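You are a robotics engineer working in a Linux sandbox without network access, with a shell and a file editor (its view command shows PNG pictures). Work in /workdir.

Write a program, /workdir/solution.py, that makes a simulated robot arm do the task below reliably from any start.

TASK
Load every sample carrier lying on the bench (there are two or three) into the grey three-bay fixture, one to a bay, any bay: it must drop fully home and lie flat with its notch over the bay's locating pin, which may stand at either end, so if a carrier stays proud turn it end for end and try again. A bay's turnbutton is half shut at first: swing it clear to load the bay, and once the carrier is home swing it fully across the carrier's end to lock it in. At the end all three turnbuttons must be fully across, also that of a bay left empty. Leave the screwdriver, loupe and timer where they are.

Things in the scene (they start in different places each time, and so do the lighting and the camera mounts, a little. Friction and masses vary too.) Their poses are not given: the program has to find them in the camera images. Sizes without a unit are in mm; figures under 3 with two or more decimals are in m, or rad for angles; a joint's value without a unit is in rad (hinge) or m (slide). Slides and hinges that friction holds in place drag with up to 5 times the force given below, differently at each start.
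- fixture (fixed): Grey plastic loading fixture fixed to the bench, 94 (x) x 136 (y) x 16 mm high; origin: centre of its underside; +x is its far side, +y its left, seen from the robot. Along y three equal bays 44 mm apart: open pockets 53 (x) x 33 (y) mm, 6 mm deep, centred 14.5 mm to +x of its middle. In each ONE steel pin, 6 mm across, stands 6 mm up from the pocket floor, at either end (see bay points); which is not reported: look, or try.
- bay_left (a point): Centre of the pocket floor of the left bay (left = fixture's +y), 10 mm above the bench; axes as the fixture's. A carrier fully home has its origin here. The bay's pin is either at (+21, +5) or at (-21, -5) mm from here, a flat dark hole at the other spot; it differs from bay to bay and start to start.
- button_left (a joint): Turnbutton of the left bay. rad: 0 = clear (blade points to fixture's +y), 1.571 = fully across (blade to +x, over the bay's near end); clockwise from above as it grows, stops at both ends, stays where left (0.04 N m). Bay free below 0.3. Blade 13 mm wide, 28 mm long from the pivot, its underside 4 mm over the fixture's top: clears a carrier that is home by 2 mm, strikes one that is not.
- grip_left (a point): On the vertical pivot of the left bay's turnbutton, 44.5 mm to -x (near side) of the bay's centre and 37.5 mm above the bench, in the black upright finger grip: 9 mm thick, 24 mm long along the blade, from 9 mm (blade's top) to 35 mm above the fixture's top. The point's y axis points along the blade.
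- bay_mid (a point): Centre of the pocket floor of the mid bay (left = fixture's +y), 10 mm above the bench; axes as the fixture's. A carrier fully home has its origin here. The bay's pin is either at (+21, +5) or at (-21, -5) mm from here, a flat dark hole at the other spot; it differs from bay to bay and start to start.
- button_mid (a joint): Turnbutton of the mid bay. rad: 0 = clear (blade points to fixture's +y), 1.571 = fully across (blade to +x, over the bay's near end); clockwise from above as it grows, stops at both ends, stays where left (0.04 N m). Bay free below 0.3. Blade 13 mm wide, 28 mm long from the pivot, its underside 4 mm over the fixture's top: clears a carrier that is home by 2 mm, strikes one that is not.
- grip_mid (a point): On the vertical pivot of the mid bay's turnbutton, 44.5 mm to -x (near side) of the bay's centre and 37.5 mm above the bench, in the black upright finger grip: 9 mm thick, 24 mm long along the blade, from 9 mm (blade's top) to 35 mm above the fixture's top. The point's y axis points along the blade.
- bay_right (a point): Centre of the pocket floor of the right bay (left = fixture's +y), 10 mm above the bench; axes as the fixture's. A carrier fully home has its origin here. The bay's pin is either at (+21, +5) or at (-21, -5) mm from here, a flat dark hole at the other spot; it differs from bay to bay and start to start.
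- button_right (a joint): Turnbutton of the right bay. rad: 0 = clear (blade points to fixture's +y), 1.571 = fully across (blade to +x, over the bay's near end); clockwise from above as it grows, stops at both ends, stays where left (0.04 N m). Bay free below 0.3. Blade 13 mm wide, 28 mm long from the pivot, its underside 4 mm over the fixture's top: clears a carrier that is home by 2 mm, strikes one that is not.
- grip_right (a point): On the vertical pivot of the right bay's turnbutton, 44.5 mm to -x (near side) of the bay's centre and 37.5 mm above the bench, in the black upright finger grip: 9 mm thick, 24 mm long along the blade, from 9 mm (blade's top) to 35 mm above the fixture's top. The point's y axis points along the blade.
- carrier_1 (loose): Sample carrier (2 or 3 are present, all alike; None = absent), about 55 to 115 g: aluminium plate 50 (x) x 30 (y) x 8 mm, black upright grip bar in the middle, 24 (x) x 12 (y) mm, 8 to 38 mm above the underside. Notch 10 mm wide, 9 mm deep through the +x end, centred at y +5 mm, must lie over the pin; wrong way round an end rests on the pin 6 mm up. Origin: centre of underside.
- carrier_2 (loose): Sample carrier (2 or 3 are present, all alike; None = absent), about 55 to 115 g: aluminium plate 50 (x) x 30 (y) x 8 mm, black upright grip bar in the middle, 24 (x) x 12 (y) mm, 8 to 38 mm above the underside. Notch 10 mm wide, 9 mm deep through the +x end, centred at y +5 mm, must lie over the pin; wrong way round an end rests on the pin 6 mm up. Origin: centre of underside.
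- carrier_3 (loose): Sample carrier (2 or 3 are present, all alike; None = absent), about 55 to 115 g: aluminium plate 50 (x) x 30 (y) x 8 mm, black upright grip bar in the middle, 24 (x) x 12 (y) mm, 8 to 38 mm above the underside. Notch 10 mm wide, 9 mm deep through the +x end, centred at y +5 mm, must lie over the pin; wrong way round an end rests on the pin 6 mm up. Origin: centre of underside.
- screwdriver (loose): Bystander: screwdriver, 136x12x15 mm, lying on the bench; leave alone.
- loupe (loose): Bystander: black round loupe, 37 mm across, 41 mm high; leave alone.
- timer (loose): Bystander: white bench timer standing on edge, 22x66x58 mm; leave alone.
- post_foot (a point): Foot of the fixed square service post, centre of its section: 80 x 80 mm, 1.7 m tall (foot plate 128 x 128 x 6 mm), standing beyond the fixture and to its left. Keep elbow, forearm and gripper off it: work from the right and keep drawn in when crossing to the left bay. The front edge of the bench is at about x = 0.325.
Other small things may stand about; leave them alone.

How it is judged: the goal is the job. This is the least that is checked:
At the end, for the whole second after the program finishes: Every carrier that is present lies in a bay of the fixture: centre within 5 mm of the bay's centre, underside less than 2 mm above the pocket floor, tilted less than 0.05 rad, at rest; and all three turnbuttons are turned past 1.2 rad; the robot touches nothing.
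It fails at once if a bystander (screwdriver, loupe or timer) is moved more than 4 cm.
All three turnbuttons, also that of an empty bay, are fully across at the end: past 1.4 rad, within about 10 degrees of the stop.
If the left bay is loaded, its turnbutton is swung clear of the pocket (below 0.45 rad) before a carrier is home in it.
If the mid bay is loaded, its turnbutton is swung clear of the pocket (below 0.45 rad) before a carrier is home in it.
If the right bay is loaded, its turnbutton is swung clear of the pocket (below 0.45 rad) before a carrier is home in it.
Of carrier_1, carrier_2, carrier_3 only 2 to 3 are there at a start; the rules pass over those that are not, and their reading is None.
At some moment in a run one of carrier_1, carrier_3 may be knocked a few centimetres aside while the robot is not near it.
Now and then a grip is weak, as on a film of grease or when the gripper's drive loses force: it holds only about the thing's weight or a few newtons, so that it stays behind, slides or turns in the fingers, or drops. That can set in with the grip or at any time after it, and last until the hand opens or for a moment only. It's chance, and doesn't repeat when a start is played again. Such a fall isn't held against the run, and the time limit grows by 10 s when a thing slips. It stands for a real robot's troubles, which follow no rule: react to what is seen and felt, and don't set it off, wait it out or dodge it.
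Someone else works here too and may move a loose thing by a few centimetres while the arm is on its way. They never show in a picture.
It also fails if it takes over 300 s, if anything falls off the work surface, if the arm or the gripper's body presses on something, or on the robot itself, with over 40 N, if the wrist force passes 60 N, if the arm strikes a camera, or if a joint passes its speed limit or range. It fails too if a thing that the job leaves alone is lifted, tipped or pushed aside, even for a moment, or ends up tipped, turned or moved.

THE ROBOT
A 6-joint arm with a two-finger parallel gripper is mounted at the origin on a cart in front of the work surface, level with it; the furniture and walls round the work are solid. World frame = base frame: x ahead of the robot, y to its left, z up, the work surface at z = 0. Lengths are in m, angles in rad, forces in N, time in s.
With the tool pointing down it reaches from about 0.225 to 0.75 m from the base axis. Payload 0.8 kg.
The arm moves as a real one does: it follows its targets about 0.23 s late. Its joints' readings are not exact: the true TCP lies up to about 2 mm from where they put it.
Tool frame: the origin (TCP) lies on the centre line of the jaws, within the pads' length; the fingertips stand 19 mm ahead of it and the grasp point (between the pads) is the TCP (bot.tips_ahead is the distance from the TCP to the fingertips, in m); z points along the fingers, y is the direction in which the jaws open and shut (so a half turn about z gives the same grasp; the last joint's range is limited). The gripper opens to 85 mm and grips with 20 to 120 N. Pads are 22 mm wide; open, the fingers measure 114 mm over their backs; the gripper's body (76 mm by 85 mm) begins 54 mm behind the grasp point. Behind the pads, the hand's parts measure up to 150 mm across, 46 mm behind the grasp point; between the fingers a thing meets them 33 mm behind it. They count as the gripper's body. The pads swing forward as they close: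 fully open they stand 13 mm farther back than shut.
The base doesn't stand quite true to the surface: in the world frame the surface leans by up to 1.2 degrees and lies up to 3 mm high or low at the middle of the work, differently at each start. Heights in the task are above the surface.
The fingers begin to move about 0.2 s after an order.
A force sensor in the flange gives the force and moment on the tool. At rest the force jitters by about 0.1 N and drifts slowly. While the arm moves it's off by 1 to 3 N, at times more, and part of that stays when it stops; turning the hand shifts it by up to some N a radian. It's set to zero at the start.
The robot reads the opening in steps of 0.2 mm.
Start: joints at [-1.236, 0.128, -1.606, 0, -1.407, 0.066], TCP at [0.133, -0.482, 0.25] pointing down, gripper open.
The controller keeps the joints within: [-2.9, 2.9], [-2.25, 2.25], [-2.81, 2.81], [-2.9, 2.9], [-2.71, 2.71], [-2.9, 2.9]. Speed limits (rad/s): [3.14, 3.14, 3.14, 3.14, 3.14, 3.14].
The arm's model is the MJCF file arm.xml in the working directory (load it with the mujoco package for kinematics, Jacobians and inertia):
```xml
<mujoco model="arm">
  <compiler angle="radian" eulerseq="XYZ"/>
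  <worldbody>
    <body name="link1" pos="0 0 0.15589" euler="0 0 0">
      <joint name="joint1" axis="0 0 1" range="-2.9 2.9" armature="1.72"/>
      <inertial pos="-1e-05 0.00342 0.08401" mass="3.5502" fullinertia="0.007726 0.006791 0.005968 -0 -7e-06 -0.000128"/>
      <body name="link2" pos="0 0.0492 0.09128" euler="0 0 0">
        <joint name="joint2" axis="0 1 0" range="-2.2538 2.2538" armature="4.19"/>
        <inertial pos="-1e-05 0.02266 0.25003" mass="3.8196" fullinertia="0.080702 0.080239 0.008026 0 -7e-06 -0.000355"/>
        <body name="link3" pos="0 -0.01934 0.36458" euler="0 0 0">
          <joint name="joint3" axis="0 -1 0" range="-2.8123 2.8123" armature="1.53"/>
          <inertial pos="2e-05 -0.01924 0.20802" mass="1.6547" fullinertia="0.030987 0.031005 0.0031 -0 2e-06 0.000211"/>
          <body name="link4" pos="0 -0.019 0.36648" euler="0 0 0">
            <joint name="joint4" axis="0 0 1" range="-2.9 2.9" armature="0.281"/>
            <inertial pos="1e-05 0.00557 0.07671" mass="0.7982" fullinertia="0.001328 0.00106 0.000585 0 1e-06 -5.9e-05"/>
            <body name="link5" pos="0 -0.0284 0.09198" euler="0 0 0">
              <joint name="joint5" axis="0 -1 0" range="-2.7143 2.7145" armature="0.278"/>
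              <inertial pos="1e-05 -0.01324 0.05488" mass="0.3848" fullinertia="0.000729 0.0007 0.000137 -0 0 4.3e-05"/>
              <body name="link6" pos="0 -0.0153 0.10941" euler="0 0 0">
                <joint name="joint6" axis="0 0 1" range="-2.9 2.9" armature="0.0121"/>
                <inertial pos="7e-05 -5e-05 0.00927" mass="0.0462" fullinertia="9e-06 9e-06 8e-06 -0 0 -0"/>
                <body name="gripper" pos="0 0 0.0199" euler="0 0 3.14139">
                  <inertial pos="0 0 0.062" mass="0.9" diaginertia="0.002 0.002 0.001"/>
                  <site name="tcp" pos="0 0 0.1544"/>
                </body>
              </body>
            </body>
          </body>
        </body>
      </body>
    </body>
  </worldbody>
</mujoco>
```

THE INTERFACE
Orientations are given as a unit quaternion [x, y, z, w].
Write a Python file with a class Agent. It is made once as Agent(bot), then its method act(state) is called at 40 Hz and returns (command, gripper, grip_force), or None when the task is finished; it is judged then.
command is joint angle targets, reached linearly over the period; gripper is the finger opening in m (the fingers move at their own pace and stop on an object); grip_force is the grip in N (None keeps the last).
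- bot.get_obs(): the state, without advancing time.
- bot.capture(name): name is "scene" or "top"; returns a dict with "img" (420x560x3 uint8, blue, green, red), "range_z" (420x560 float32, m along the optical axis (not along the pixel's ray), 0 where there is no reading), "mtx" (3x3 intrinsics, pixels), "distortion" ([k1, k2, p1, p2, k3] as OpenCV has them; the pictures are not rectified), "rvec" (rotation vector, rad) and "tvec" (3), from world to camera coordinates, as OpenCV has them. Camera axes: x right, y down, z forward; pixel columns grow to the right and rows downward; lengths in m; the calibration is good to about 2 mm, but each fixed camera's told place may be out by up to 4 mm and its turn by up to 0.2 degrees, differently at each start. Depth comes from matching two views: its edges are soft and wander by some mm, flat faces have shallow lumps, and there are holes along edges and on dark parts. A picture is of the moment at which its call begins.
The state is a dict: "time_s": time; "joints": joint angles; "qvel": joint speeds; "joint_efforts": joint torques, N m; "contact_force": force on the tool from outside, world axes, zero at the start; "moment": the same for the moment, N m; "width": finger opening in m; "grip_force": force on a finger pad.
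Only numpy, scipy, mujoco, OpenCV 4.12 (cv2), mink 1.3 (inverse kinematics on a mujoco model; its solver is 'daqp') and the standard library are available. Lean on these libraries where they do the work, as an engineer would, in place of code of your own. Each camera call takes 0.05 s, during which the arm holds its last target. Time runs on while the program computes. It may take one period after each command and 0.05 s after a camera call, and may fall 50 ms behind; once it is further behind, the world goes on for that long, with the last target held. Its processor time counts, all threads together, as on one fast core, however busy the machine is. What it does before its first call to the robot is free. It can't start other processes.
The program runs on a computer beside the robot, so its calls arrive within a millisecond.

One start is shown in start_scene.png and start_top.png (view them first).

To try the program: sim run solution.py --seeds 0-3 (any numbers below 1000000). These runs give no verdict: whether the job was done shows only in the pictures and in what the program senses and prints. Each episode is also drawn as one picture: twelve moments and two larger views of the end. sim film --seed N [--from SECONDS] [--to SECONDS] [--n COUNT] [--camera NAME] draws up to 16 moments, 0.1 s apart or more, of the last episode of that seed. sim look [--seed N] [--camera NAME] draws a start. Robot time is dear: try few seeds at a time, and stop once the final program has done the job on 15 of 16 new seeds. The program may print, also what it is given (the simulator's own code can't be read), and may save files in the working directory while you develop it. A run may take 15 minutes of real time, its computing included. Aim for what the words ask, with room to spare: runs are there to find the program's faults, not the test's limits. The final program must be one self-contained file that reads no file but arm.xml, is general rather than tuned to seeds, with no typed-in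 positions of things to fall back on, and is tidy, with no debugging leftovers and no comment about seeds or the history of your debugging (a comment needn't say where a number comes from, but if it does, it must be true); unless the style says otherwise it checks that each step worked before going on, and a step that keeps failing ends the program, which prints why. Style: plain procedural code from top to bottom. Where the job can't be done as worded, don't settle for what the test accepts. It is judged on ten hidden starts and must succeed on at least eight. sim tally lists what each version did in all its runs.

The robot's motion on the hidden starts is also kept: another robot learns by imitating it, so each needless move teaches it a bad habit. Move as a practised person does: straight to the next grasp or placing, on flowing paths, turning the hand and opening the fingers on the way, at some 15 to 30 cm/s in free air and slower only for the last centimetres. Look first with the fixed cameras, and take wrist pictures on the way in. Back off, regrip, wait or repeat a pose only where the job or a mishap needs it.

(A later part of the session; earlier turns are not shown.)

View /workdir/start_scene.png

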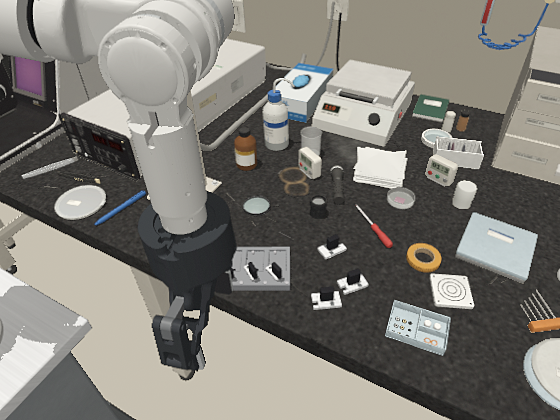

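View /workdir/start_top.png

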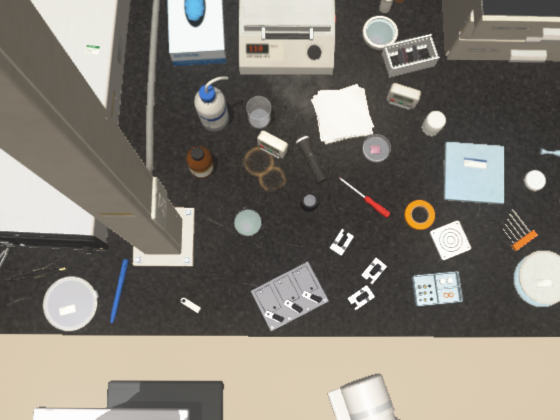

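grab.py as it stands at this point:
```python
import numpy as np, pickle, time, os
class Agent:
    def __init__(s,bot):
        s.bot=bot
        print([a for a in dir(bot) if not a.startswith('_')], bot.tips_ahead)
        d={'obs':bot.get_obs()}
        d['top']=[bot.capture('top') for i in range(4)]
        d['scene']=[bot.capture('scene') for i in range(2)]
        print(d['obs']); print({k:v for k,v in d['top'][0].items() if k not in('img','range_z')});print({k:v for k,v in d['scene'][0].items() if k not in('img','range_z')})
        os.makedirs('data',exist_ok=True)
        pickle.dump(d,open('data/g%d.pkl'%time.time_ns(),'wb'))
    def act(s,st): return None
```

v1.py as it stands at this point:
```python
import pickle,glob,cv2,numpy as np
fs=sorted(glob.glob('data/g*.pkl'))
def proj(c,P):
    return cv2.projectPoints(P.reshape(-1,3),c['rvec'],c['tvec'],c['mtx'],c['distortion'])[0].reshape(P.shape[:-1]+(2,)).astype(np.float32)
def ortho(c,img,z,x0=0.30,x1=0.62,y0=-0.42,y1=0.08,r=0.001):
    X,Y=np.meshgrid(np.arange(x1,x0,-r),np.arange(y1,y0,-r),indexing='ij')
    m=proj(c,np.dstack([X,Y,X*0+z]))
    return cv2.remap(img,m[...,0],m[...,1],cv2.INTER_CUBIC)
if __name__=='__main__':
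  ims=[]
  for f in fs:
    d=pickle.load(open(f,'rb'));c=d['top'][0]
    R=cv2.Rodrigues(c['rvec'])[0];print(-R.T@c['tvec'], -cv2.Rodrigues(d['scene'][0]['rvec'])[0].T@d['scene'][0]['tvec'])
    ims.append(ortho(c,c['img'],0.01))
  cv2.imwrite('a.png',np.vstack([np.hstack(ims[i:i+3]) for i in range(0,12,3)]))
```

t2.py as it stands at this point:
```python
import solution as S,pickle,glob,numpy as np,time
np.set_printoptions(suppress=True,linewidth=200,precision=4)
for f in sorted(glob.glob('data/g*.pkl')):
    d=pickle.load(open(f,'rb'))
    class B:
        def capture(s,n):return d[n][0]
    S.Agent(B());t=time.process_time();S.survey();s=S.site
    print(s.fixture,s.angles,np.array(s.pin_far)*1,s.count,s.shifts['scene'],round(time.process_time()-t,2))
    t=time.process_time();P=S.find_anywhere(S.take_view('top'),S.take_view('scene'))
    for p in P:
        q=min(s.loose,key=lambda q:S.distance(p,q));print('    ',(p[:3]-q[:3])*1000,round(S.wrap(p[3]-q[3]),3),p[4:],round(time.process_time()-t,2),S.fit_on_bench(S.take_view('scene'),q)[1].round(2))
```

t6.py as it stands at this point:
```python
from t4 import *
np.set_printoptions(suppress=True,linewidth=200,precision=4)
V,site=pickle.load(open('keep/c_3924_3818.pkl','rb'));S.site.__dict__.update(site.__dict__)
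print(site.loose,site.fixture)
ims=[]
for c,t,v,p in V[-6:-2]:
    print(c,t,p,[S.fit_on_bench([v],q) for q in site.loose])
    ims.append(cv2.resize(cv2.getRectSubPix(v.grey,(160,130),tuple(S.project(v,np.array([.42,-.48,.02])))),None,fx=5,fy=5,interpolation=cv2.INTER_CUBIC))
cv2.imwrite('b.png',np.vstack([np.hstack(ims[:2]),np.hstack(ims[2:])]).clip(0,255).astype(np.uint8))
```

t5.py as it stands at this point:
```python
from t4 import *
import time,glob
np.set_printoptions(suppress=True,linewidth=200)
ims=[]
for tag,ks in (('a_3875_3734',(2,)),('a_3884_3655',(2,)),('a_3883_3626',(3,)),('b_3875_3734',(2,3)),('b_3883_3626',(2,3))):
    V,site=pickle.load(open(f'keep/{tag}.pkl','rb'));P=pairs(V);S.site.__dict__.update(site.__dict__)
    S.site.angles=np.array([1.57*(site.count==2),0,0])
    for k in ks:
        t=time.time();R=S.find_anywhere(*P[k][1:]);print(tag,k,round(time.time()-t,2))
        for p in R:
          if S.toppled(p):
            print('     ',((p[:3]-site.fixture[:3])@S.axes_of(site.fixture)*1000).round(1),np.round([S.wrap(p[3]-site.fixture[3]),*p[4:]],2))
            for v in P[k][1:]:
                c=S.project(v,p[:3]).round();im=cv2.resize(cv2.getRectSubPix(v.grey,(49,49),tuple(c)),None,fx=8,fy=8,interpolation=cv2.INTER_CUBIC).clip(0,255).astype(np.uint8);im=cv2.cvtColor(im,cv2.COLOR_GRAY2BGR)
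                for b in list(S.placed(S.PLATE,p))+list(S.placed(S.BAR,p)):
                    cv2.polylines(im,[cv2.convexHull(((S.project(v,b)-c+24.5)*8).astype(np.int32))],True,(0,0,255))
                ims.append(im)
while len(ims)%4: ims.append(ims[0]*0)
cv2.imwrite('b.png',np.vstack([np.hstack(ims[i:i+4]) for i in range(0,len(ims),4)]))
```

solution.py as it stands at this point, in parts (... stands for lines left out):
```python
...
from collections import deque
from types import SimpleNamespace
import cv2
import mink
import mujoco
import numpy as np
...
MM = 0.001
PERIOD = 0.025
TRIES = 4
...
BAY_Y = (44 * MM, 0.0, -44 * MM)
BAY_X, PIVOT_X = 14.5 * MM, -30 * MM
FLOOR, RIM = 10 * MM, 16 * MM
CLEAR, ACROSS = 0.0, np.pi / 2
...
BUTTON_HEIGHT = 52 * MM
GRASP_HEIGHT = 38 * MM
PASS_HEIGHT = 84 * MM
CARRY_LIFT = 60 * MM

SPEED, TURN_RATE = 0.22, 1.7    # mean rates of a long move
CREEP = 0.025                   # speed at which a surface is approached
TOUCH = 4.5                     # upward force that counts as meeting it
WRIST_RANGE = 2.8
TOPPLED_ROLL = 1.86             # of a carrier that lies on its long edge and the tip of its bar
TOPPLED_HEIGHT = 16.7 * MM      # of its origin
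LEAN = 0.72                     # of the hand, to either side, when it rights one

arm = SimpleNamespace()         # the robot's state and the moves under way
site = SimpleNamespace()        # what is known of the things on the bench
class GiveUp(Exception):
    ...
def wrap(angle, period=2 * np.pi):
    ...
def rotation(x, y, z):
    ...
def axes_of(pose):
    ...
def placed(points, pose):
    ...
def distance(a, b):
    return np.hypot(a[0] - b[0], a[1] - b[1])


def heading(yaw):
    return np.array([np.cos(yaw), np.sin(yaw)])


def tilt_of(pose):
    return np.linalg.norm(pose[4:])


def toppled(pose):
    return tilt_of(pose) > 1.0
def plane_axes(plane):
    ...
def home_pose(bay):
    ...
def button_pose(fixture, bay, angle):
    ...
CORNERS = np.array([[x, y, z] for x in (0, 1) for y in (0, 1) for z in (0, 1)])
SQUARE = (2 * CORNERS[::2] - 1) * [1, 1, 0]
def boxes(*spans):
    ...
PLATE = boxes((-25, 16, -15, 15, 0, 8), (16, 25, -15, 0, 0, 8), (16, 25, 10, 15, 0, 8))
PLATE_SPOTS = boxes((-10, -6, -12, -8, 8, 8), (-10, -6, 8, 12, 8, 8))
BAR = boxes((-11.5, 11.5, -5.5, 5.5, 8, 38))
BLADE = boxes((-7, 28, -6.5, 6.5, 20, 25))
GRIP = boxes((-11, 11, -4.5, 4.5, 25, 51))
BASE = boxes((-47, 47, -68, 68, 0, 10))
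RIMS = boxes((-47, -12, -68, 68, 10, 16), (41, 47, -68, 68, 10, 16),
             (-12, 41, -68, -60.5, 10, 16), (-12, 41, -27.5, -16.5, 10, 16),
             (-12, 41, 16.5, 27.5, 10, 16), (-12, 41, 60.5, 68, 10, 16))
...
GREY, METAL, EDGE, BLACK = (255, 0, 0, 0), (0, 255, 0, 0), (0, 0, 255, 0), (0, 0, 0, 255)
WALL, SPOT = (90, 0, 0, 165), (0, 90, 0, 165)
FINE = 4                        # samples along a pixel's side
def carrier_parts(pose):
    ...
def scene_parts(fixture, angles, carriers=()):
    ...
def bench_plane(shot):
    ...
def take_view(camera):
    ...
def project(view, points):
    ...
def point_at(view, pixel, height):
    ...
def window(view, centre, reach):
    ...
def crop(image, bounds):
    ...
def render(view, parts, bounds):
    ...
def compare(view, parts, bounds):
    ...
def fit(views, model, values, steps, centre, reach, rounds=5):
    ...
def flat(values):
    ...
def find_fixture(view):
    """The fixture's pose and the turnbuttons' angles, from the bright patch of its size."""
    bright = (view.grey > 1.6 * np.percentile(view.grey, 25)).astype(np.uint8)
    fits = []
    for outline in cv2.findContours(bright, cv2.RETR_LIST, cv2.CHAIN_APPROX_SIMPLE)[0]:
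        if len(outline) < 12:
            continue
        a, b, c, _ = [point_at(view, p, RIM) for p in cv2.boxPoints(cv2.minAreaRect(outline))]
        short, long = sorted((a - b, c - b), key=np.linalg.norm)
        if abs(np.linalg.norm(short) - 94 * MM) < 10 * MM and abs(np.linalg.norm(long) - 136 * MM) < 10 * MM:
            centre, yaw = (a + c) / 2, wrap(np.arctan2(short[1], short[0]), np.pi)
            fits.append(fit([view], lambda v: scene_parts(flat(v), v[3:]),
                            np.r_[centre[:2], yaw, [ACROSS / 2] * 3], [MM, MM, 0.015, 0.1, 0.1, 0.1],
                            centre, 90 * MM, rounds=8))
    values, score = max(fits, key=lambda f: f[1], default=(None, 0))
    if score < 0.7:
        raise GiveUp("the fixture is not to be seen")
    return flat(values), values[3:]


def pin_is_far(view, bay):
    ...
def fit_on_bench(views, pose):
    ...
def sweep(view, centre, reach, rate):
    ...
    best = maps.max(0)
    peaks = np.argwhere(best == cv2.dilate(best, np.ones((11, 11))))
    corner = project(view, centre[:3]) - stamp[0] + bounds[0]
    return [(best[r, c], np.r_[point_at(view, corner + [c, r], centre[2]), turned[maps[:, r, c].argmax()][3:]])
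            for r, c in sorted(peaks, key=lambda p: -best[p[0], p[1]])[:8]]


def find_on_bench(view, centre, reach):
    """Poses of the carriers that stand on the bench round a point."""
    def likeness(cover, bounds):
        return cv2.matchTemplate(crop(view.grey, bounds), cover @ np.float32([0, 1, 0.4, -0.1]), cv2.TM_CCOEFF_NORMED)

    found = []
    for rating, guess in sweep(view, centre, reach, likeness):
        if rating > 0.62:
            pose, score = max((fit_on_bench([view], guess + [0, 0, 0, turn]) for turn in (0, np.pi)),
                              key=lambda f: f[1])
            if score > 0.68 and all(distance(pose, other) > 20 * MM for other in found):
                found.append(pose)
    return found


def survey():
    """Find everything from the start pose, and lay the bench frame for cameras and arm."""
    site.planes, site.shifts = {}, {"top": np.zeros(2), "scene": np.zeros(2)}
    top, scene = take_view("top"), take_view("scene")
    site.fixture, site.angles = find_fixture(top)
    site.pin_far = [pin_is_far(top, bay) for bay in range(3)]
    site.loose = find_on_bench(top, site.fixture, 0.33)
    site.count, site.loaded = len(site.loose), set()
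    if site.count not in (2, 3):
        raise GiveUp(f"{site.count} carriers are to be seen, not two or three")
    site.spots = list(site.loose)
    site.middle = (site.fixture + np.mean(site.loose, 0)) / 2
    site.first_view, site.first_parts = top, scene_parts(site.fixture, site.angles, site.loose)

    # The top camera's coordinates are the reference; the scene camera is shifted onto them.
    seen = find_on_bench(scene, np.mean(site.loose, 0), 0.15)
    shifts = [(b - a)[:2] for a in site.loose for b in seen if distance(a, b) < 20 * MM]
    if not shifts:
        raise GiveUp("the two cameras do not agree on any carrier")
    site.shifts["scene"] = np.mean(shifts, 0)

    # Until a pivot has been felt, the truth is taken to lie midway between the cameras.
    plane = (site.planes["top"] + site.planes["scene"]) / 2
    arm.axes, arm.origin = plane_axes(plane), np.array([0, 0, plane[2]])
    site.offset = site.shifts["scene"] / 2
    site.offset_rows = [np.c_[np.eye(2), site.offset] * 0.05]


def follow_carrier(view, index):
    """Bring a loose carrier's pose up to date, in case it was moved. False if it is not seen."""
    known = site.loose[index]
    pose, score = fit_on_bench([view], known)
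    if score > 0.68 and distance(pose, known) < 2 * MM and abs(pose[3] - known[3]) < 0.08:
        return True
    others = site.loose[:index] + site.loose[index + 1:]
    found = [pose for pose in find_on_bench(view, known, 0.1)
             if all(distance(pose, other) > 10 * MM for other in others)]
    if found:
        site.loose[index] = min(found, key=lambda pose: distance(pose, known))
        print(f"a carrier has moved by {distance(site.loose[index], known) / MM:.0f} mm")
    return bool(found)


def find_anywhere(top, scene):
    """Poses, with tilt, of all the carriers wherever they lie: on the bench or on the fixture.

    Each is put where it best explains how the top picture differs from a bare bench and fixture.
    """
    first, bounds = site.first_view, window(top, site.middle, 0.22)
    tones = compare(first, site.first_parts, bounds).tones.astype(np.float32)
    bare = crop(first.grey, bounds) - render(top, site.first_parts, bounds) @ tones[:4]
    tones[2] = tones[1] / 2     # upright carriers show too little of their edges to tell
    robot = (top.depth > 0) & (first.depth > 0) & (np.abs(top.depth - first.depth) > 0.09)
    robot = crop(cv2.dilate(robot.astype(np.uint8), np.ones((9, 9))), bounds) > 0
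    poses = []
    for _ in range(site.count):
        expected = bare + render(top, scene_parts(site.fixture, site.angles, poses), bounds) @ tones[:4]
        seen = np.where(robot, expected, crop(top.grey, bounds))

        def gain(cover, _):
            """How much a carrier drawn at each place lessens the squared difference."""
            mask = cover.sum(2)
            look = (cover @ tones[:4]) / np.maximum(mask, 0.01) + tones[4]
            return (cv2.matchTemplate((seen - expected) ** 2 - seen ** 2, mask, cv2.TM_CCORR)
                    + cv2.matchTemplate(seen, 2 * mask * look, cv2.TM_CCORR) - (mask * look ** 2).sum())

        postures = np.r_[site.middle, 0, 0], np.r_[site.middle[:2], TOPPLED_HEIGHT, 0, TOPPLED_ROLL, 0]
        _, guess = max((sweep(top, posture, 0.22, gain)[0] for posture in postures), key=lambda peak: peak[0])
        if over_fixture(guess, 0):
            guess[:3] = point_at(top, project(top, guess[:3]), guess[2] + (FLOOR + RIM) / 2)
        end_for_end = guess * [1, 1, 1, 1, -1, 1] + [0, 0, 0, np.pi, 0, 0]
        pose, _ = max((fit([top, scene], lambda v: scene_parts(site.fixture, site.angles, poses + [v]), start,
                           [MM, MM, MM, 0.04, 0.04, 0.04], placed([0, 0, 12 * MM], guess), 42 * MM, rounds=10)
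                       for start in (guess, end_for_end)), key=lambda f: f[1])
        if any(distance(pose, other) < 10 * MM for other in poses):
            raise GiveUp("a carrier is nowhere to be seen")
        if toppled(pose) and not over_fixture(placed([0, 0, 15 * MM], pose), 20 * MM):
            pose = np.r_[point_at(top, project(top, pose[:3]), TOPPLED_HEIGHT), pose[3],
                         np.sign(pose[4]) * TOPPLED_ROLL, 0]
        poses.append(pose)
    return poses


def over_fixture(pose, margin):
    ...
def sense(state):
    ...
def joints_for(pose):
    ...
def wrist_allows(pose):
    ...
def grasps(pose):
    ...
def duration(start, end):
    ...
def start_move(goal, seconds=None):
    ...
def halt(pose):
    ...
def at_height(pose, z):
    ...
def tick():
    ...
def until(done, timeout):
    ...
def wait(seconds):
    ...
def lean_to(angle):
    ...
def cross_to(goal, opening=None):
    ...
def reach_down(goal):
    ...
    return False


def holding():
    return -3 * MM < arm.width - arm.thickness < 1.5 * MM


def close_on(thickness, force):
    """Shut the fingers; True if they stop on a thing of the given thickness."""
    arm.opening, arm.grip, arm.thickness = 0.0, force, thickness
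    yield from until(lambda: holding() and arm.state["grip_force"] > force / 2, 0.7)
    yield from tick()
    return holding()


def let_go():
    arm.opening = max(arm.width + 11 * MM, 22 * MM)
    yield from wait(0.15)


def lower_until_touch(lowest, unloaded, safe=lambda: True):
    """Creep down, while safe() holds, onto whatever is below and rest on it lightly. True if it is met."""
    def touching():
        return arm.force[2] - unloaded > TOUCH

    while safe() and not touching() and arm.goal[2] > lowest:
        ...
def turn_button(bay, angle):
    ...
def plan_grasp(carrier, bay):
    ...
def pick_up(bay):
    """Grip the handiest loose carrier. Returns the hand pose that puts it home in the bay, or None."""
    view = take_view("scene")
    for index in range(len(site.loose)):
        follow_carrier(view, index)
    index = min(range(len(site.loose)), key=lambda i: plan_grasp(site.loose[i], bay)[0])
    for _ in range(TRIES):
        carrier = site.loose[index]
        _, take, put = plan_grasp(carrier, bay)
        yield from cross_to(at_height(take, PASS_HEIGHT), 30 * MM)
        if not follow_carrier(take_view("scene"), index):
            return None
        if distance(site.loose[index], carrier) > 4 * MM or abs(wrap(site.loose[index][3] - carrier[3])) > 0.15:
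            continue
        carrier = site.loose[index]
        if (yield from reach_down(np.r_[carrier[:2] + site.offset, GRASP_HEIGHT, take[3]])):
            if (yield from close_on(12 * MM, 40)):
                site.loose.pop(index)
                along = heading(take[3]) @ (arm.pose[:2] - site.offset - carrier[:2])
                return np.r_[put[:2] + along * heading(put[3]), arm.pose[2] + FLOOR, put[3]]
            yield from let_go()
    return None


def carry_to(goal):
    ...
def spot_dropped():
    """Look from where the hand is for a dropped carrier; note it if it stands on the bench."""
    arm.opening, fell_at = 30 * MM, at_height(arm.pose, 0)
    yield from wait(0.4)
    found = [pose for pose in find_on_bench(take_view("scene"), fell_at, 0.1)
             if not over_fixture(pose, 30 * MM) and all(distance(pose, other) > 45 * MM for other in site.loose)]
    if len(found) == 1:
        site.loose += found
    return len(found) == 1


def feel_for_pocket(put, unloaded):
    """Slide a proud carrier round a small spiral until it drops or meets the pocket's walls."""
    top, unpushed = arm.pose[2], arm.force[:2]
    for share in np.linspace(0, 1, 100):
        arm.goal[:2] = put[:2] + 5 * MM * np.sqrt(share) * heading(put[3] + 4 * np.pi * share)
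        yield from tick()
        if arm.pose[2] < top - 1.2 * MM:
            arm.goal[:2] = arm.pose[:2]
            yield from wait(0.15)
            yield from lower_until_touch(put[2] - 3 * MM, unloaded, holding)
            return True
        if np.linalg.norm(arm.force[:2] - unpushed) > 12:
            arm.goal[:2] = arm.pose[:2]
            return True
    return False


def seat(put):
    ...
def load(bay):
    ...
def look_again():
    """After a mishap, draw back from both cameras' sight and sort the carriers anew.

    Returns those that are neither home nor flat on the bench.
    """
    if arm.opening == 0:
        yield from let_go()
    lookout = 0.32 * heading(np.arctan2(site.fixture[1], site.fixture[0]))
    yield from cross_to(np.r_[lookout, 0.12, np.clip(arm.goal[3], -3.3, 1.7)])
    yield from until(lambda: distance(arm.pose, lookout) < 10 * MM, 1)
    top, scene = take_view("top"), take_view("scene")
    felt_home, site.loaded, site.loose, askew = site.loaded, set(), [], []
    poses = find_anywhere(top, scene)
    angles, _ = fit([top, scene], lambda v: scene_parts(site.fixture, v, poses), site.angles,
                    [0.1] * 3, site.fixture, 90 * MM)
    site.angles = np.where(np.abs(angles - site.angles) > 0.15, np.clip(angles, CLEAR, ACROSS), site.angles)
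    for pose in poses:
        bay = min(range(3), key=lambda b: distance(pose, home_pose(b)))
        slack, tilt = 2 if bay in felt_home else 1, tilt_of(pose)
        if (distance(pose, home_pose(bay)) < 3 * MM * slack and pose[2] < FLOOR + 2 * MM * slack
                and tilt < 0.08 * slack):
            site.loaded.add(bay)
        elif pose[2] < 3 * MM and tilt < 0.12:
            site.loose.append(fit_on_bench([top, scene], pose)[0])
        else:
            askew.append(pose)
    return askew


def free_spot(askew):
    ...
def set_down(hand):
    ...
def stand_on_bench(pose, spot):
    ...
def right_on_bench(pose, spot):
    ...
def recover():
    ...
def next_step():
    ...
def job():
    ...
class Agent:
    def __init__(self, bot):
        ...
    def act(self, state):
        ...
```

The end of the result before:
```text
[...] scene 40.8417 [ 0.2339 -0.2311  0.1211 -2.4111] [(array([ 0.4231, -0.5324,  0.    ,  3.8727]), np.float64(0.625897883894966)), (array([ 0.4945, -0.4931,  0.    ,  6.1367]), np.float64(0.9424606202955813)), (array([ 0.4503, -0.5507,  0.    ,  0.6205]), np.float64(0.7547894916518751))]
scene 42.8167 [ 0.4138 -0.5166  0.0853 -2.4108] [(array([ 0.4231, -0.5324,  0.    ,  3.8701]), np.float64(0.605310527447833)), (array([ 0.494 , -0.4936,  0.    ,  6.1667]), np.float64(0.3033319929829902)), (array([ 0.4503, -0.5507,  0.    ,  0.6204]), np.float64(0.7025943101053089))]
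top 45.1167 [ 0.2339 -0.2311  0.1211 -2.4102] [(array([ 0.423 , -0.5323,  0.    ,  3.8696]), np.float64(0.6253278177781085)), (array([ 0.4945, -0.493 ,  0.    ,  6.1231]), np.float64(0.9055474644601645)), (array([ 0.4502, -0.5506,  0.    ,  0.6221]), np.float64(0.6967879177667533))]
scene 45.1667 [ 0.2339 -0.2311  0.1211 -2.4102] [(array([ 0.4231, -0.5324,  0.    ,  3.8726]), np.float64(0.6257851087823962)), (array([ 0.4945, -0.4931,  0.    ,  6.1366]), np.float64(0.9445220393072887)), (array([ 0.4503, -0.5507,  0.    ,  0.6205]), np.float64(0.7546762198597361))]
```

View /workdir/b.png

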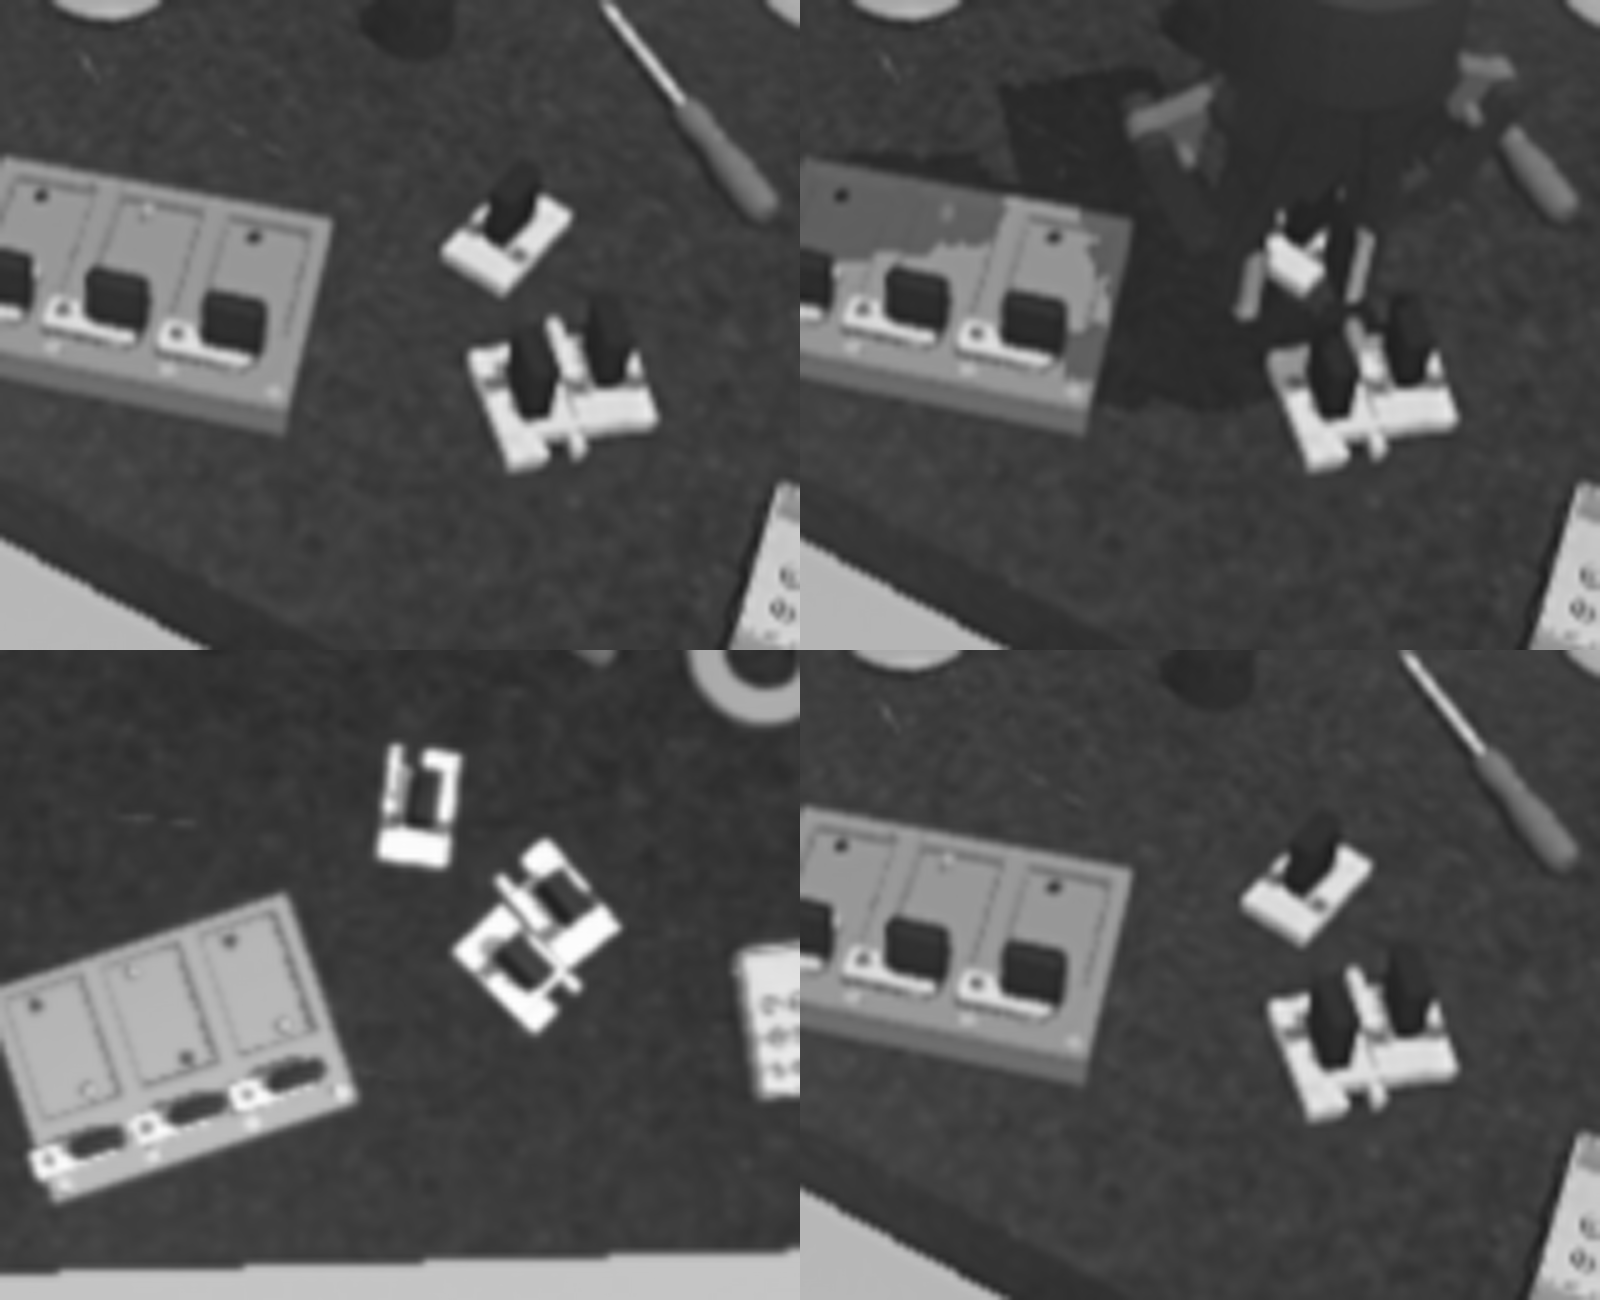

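```bash
cd /workdir; python - <<'E'
s=open('solution.py').read()
def rep(a,b):
    global s
    assert s.count(a)==1,a
    s=s.replace(a,b)
def between(a,b,new):
    global s
    i=s.index(a);j=s.index(b,i);s=s[:i]+new+s[j:]
rep('''def find_on_bench(view, centre, reach):
    """Poses of the carriers that stand on the bench round a point."""''','''def find_on_bench(view, centre, reach, least_score=0.68):
    """Poses of the carriers that stand on the bench round a point, clearest first."""''')
rep("if rating > 0.62:","if rating > least_score - 0.08:")
rep("if score > 0.68 and all(","if score > least_score and all(")
between("def follow_carrier","def find_anywhere",'''def still_there(view, known):
    pose, score = fit_on_bench([view], known)
    return score > 0.5 and distance(pose, known) < 2 * MM and abs(pose[3] - known[3]) < 0.08


def find_another(view, near, others):
    """The pose of a carrier on the bench near a point that is none of the others, or None.

    It may have come to rest against them or the fixture, so these are painted out first.
    """
    bounds = window(view, near, 0.12)
    known = scene_parts(site.fixture, site.angles, [pose for pose in others if still_there(view, pose)])
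    painted = SimpleNamespace(**{**vars(view), "grey": view.grey.copy()})
    patch = crop(painted.grey, bounds)
    patch[render(view, known, bounds).sum(2) > 0.15] = np.percentile(patch, 35)
    found = [pose for pose in find_on_bench(painted, near, 0.11, least_score=0.55)
             if not over_fixture(pose, 10 * MM) and all(distance(pose, other) > 10 * MM for other in others)]
    return min(found, key=lambda pose: distance(pose, near), default=None)


def follow_carrier(view, index):
    """Bring a loose carrier's pose up to date, in case it was moved. False if it is not seen."""
    known = site.loose[index]
    if still_there(view, known):
        return True
    pose = find_another(view, known, site.loose[:index] + site.loose[index + 1:])
    if pose is not None:
        print(f"a carrier has moved by {distance(pose, known) / MM:.0f} mm")
        site.loose[index] = pose
    return pose is not None


''')
between('    found = [pose for pose in find_on_bench(take_view("scene")',"def feel_for",'''    pose = find_another(take_view("scene"), fell_at, site.loose)
    if pose is None or over_fixture(pose, 30 * MM):
        return False
    site.loose.append(pose)
    return True


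''')
rep("arm.opening, fell_at = 30 * MM,","arm.opening, fell_at = 24 * MM,")
rep("PASS_HEIGHT), 30 * MM)","PASS_HEIGHT), 24 * MM)")
rep("> 4 * MM or abs(wrap(site.loose[index][3] - carrier[3])) > 0.15:","> 3 * MM or abs(wrap(site.loose[index][3] - carrier[3])) > 0.1:")
rep("    return askew\n","    return sorted(askew, key=tilt_of, reverse=True)\n")
open('solution.py','w').write(s)
E
cat > t7.py <<'E'
import pickle,glob,numpy as np,solution as S,time,builtins
np.set_printoptions(suppress=True,linewidth=200,precision=4)
rng=np.random.default_rng(0);S.print=lambda *a:0
res=[]
def trial(name,v,truth,idxs,n):
    for i in idxs:
        S.site.loose=list(truth);ok=S.still_there(v,truth[i])
        if not ok: print(name,'NOT STILL',i,S.fit_on_bench([v],truth[i]),truth[i])
        for k in range(n):
            d=rng.uniform(.006,.06)*S.heading(rng.uniform(0,7) if k%2 else truth[i][3]+np.pi*rng.integers(2));L=list(truth);L[i]=truth[i]+np.r_[d,0,rng.normal()*.4*(k%2)]
            if any(S.distance(L[i],o)<.045 for j,o in enumerate(truth) if j!=i):continue
            S.site.loose=L;t=time.time();r=S.follow_carrier(v,i);t=time.time()-t;p=S.site.loose[i]
            e=(S.distance(p,truth[i])*1000,abs(S.wrap(p[3]-truth[i][3])));res.append((r,*e,t))
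            if not r or e[0]>1.6 or e[1]>.1: print(name,i,r,np.round(e,2),d)
V,site=pickle.load(open('keep/c_3924_3818.pkl','rb'));S.site.__dict__.update(site.__dict__)
T=list(site.loose);trial('touch',V[-6][2],T,range(3),8);trial('touchhover',V[-5][2],T,(0,2),8)
for f in glob.glob('logs/*_v.pkl'):
    V,site=pickle.load(open(f,'rb'))
    if not hasattr(site,'first_view') or len(V)>11: continue
    S.site.__dict__.update(site.__dict__);S.site.angles=np.array([1.57*(site.count==2),0,0])
    sc=[x for x in V[2:-2] if x[0]=='scene']
    if len(sc)<2: continue
    T=S.find_on_bench(V[0][2],site.fixture,.33)
    T=[q for q in T if S.still_there(sc[0][2],q)]
    if len(T)<site.count: continue
    trial(f,sc[0][2],T,range(len(T)),4)
    for a,b in zip(sc[::2],sc[1::2]):
        i=min(range(len(T)),key=lambda i:S.distance(T[i],b[3]));trial(f+'hover',b[2],T,[i],6);T.pop(i)
res=np.array(res);print(len(res),res[:,0].mean(),np.percentile(res[:,1],[50,90,99]),res[:,3].mean(),res[:,3].max())
# toppled carriers must not be taken for upright ones
for tag in('a_3875_3734','b_3875_3734','b_3883_3626'):
    V,site=pickle.load(open(f'keep/{tag}.pkl','rb'));S.site.__dict__.update(site.__dict__)
    print(tag,S.find_another(V[-2][2],S.flat(np.r_[S.placed([0,-.1,0],site.fixture)[:2],0]),site.loose))
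E
python t7.py
```

```text
touchhover 2 True [2.31 0.  ] [0.058 0.006]
touchhover 2 True [2.08 0.  ] [0.0485 0.0089]
Traceback (most recent call last):
  File "/workdir/t7.py", line 18, in <module>
    V,site=pickle.load(open(f,'rb'))
           ~~~~~~~~~~~^^^^^^^^^^^^^^
_pickle.UnpicklingError: pickle data was truncated
```

```bash
cd /workdir; rm logs/3884_3655_v.pkl; python t7.py
```

```text
touchhover 2 True [2.31 0.  ] [0.058 0.006]
touchhover 2 True [2.08 0.  ] [0.0485 0.0089]
75 1.0 [0.4934 1.0518 2.1389] 0.055181509653727215 0.12050604820251465
a_3875_3734 None
b_3875_3734 None
b_3883_3626 None
```

```bash
cd /workdir; python - <<'E'
s=open('solution.py').read()
def rep(a,b):
    global s
    assert s.count(a)==1,a
    s=s.replace(a,b)
def between(a,b,new):
    global s
    i=s.index(a);j=s.index(b,i);s=s[:i]+new+s[j:]
rep("WRIST_RANGE = 2.8","WRIST_RANGE = 2.75")
between("def close_on","def let_go",'''def close_on(thickness, force):
    """Shut the fingers, anew if the grip feels weak; True if they stop on a thing of the thickness."""
    arm.grip, arm.thickness = force, thickness
    for last_try in (False, True):
        arm.opening = 0.0
        firm = yield from until(lambda: holding() and arm.state["grip_force"] > force / 2, 0.7)
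        yield from tick()
        if firm or last_try or not holding():
            return holding()
        yield from let_go()
        yield from wait(0.2)


''')
rep("""    lookout = 0.32 * heading(np.arctan2(site.fixture[1], site.fixture[0]))
    yield from cross_to(np.r_[lookout, 0.12, np.clip(arm.goal[3], -3.3, 1.7)])""","""    lookout = 0.32 * heading(bearing(site.fixture))
    yaw = bearing(lookout) + np.clip(arm.goal[3] - bearing(lookout), -WRIST_RANGE, WRIST_RANGE)
    yield from cross_to(np.r_[lookout, 0.12, yaw])""")
rep("def tilt_of","""def bearing(vector):
    return np.arctan2(vector[1], vector[0])


def tilt_of""")
import re
s=re.sub(r"np\.arctan2\((?!vector)(\w+)\[1\], \1\[0\]\)",r"bearing(\1)",s)
between("    bright = (view.grey","    fits = []",'''    bench_depth = view.origin[2] + view.axes[2, :2] @ point_at(view, view.mtx[:2, 2], 0)[:2]
    beyond_bench = cv2.dilate((view.depth > 1.2 * bench_depth).astype(np.uint8), np.ones((5, 5))) > 0
    bright = ((view.grey > 1.5 * np.percentile(view.grey, 25)) & ~beyond_bench).astype(np.uint8)
    bright = cv2.morphologyEx(bright, cv2.MORPH_OPEN, np.ones((3, 3)))
''')
rep("""    bench_depth = view.origin[2] + view.axes[2, :2] @ point_at(view, view.mtx[:2, 2], 0)[:2]
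    beyond_bench = cv2.dilate((view.depth > 1.2 * bench_depth)""","""    beyond_bench = cv2.dilate((view.depth > 1.2 * view.origin[2])""")
open('solution.py','w').write(s)
E
cat > grab.py <<'E'
import pickle, time
class Agent:
    def __init__(s,bot):
        pickle.dump({'top':[bot.capture('top')],'scene':[bot.capture('scene')]},open('data/h%d.pkl'%time.time_ns(),'wb'))
    def act(s,st): return None
E
sim run grab.py --seeds 100-129 >/dev/null
cat > t2.py <<'E'
import solution as S,pickle,glob,numpy as np,time,cv2
from v1 import ortho
np.set_printoptions(suppress=True,linewidth=200,precision=3);ims=[]
for f in sorted(glob.glob('data/*.pkl')):
    d=pickle.load(open(f,'rb'))
    class B:
        def capture(s,n):return d[n][0]
    S.Agent(B())
    try:S.survey()
    except S.GiveUp as e: print(f,e);continue
    s=S.site;v=s.first_view;sc=S.take_view('scene')
    ends=[[round(cv2.getRectSubPix(v.grey,(1,1),tuple(p))[0,0]) for p in S.project(v,S.placed([[S.BAY_X+k*.021,y+k*.005,.01] for k in(1,-1)],s.fixture))] for y in S.BAY_Y]
    print(s.fixture[[0,1,3]],s.angles.round(2),ends,s.count,s.shifts['scene']*1000,round(S.compare(v,S.scene_parts(s.fixture,s.angles),S.window(v,s.fixture,.09)).score,2),[(round(float(S.fit_on_bench([v],q)[1]),2),int(S.still_there(sc,q))) for q in s.loose])
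    if 'h' in f:
        im=ortho(d['top'][0],d['top'][0]['img'],0.01,0.28,0.58,-0.62,-0.26,.0012);cv2.putText(im,str(s.count),(5,20),0,.7,(0,255,255));ims.append(im)
cv2.imwrite('a.png',np.vstack([np.hstack(ims[i:i+5]) for i in range(0,len(ims)//5*5,5)]))
E
python t2.py
```

View /workdir/a.png

```text
[ 0.382 -0.357  0.532] [0.77 0.47 0.82] [[94, 180], [93, 182], [95, 183]] 3 [ 5.834 -4.943] 0.92 [(0.92, 1), (0.9, 1), (0.9, 1)]
[ 0.389 -0.382  0.255] [0.86 0.65 0.47] [[91, 192], [184, 87], [78, 188]] 3 [-5.938 -2.155] 0.92 [(0.97, 1), (0.96, 1), (0.95, 1)]
[ 0.384 -0.38   0.28 ] [0.52 0.94 0.81] [[86, 181], [179, 84], [177, 81]] 2 [-7.511  3.077] 0.88 [(0.86, 1), (0.9, 1)]
[ 0.378 -0.386  0.425] [0.65 0.44 0.87] [[123, 205], [119, 198], [192, 127]] 2 [-1.316  3.59 ] 0.94 [(0.95, 1), (0.95, 1)]
[ 0.388 -0.366  0.333] [0.89 0.36 0.73] [[207, 128], [116, 214], [119, 216]] 3 [ 2.656 -1.033] 0.94 [(0.95, 1), (0.94, 1), (0.94, 1)]
[ 0.388 -0.373  0.272] [0.78 0.86 1.07] [[107, 210], [215, 106], [212, 101]] 2 [ 3.225 -1.525] 0.94 [(0.96, 1), (0.98, 1)]
[ 0.386 -0.381  0.364] [0.79 0.61 0.68] [[197, 113], [201, 114], [201, 108]] 2 [-0.768  1.586] 0.93 [(0.97, 1), (0.96, 1)]
[ 0.388 -0.363  0.32 ] [0.73 0.54 0.39] [[95, 185], [188, 101], [104, 182]] 3 [-4.636 -0.661] 0.93 [(0.95, 1), (0.95, 1), (0.94, 1)]
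[ 0.396 -0.38   0.479] [0.63 0.79 0.71] [[191, 113], [188, 116], [114, 188]] 3 [-5.521  0.901] 0.91 [(0.95, 1), (0.95, 1), (0.91, 1)]
[ 0.381 -0.361  0.486] [0.83 0.53 0.5 ] [[219, 123], [223, 104], [220, 124]] 2 [5.407 1.702] 0.95 [(0.97, 1), (0.98, 1)]
[ 0.373 -0.376  0.259] [0.71 0.58 0.44] [[193, 79], [192, 69], [197, 77]] 3 [0.014 0.878] 0.86 [(0.89, 1), (0.91, 1), (0.9, 1)]
[ 0.392 -0.382  0.292] [0.49 0.53 0.97] [[107, 186], [184, 104], [107, 187]] 3 [ 0.382 -0.466] 0.92 [(0.95, 1), (0.91, 1), (0.95, 1)]
[ 0.383 -0.37   0.339] [0.8  1.09 1.07] [[93, 174], [102, 166], [97, 168]] 3 [-4.493 -3.612] 0.91 [(0.83, 1), (0.87, 1), (0.84, 1)]
[ 0.382 -0.375  0.506] [0.79 0.61 0.55] [[200, 97], [105, 175], [199, 107]] 2 [ -2.063 -12.378] 0.91 [(0.96, 1), (0.96, 1)]
[ 0.393 -0.379  0.426] [0.56 0.78 1.05] [[104, 209], [208, 105], [103, 200]] 3 [-0.841  1.872] 0.92 [(0.93, 1), (0.94, 1), (0.93, 1)]
[ 0.388 -0.378  0.263] [0.82 0.44 0.57] [[191, 112], [113, 195], [198, 111]] 3 [5.549 4.346] 0.89 [(0.96, 1), (0.88, 1), (0.92, 1)]
[ 0.386 -0.369  0.288] [1.02 0.91 0.64] [[177, 97], [176, 87], [95, 176]] 2 [2.312 0.632] 0.91 [(0.94, 1), (0.93, 1)]
[ 0.388 -0.378  0.468] [0.48 0.71 0.48] [[102, 208], [209, 101], [104, 210]] 3 [1.603 1.03 ] 0.92 [(0.93, 1), (0.97, 1), (0.95, 1)]
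[ 0.39  -0.353  0.399] [0.65 0.87 0.83] [[120, 203], [120, 198], [184, 114]] 3 [-3.424 -7.988] 0.94 [(0.94, 1), (0.96, 1), (0.96, 1)]
[ 0.39  -0.391  0.391] [0.63 1.04 0.49] [[194, 69], [86, 185], [193, 64]] 2 [4.302 2.804] 0.82 [(0.95, 1), (0.91, 1)]
[ 0.39  -0.374  0.358] [0.94 0.62 0.63] [[99, 192], [192, 90], [191, 88]] 2 [-0.217  1.067] 0.92 [(0.95, 1), (0.91, 1)]
[ 0.383 -0.371  0.351] [0.61 0.52 0.75] [[222, 124], [212, 120], [215, 118]] 2 [ 1.841 10.059] 0.93 [(0.95, 1), (0.96, 1)]
[ 0.378 -0.388  0.448] [0.97 0.46 0.87] [[179, 52], [180, 54], [72, 120]] 3 [-1.972  1.309] 0.77 [(0.94, 1), (0.9, 1), (0.92, 1)]
[ 0.385 -0.376  0.401] [0.63 0.55 0.45] [[182, 83], [81, 176], [176, 84]] 2 [ 4.786 -0.579] 0.89 [(0.9, 1), (0.91, 1)]
[ 0.379 -0.361  0.258] [0.83 0.75 0.64] [[177, 78], [176, 80], [83, 181]] 2 [-2.031 -4.037] 0.91 [(0.92, 1), (0.92, 1)]
[ 0.382 -0.389  0.46 ] [1.07 0.49 0.88] [[207, 111], [212, 115], [208, 101]] 3 [5.923 7.874] 0.94 [(0.98, 1), (0.97, 1), (0.97, 1)]
[ 0.381 -0.383  0.431] [0.91 0.48 0.95] [[116, 204], [117, 205], [108, 197]] 3 [-6.483 -1.197] 0.93 [(0.97, 1), (0.96, 1), (0.96, 1)]
[ 0.386 -0.373  0.494] [0.59 0.79 0.51] [[101, 201], [99, 196], [95, 192]] 3 [ 5.921 -1.045] 0.93 [(0.97, 1), (0.95, 1), (0.96, 1)]
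[ 0.377 -0.362  0.531] [1.1  0.88 0.92] [[98, 212], [203, 104], [208, 101]] 2 [ 0.417 -1.543] 0.92 [(0.97, 1), (0.97, 1)]
[ 0.388 -0.384  0.357] [0.89 0.64 0.98] [[86, 201], [203, 84], [83, 205]] 2 [-5.174 -3.944] 0.85 [(0.89, 1), (0.87, 1)]
[ 0.394 -0.364  0.292] [0.48 0.55 0.83] [[215, 122], [129, 213], [125, 218]] 2 [-4.532 -5.87 ] 0.93 [(0.97, 1), (0.96, 1)]
[ 0.388 -0.361  0.316] [0.59 0.85 0.63] [[100, 194], [192, 101], [193, 102]] 2 [-1.261 -1.927] 0.94 [(0.97, 1), (0.96, 1)]
[ 0.384 -0.385  0.426] [0.79 0.59 0.69] [[86, 174], [176, 89], [86, 171]] 3 [2.594 5.934] 0.91 [(0.96, 1), (0.91, 1), (0.96, 1)]
[ 0.389 -0.393  0.443] [0.48 1.03 0.87] [[219, 123], [211, 120], [213, 122]] 2 [1.93  2.413] 0.94 [(0.95, 1), (0.95, 1)]
[ 0.386 -0.387  0.314] [0.97 0.75 0.63] [[190, 96], [95, 193], [92, 183]] 3 [2.739 2.952] 0.92 [(0.95, 1), (0.97, 1), (0.96, 1)]
[ 0.39  -0.384  0.309] [1.03 0.98 0.56] [[75, 175], [182, 84], [69, 183]] 2 [-6.345 -5.596] 0.87 [(0.92, 1), (0.9, 1)]
[ 0.395 -0.366  0.473] [0.52 1.07 0.95] [[189, 97], [102, 194], [180, 98]] 3 [-7.03   5.167] 0.93 [(0.94, 1), (0.97, 1), (0.95, 1)]
[ 0.388 -0.376  0.307] [1.01 0.94 0.89] [[108, 209], [108, 206], [203, 102]] 2 [3.572 0.487] 0.92 [(0.96, 1), (0.96, 1)]
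[ 0.378 -0.364  0.543] [0.92 0.67 0.41] [[203, 91], [209, 96], [97, 209]] 2 [-0.724  5.164] 0.92 [(0.96, 1), (0.93, 1)]
[ 0.378 -0.382  0.522] [0.57 0.46 0.75] [[204, 101], [97, 214], [106, 206]] 3 [-1.905 -3.406] 0.94 [(0.95, 1), (0.95, 1), (0.96, 1)]
[ 0.386 -0.376  0.381] [1.01 0.9  0.39] [[191, 89], [84, 195], [84, 189]] 3 [0.676 1.783] 0.8 [(0.95, 1), (0.91, 1), (0.93, 1)]
[ 0.381 -0.384  0.517] [0.67 0.63 0.56] [[93, 198], [95, 199], [102, 189]] 2 [-1.041 -2.674] 0.86 [(0.86, 1), (0.85, 1)]
```

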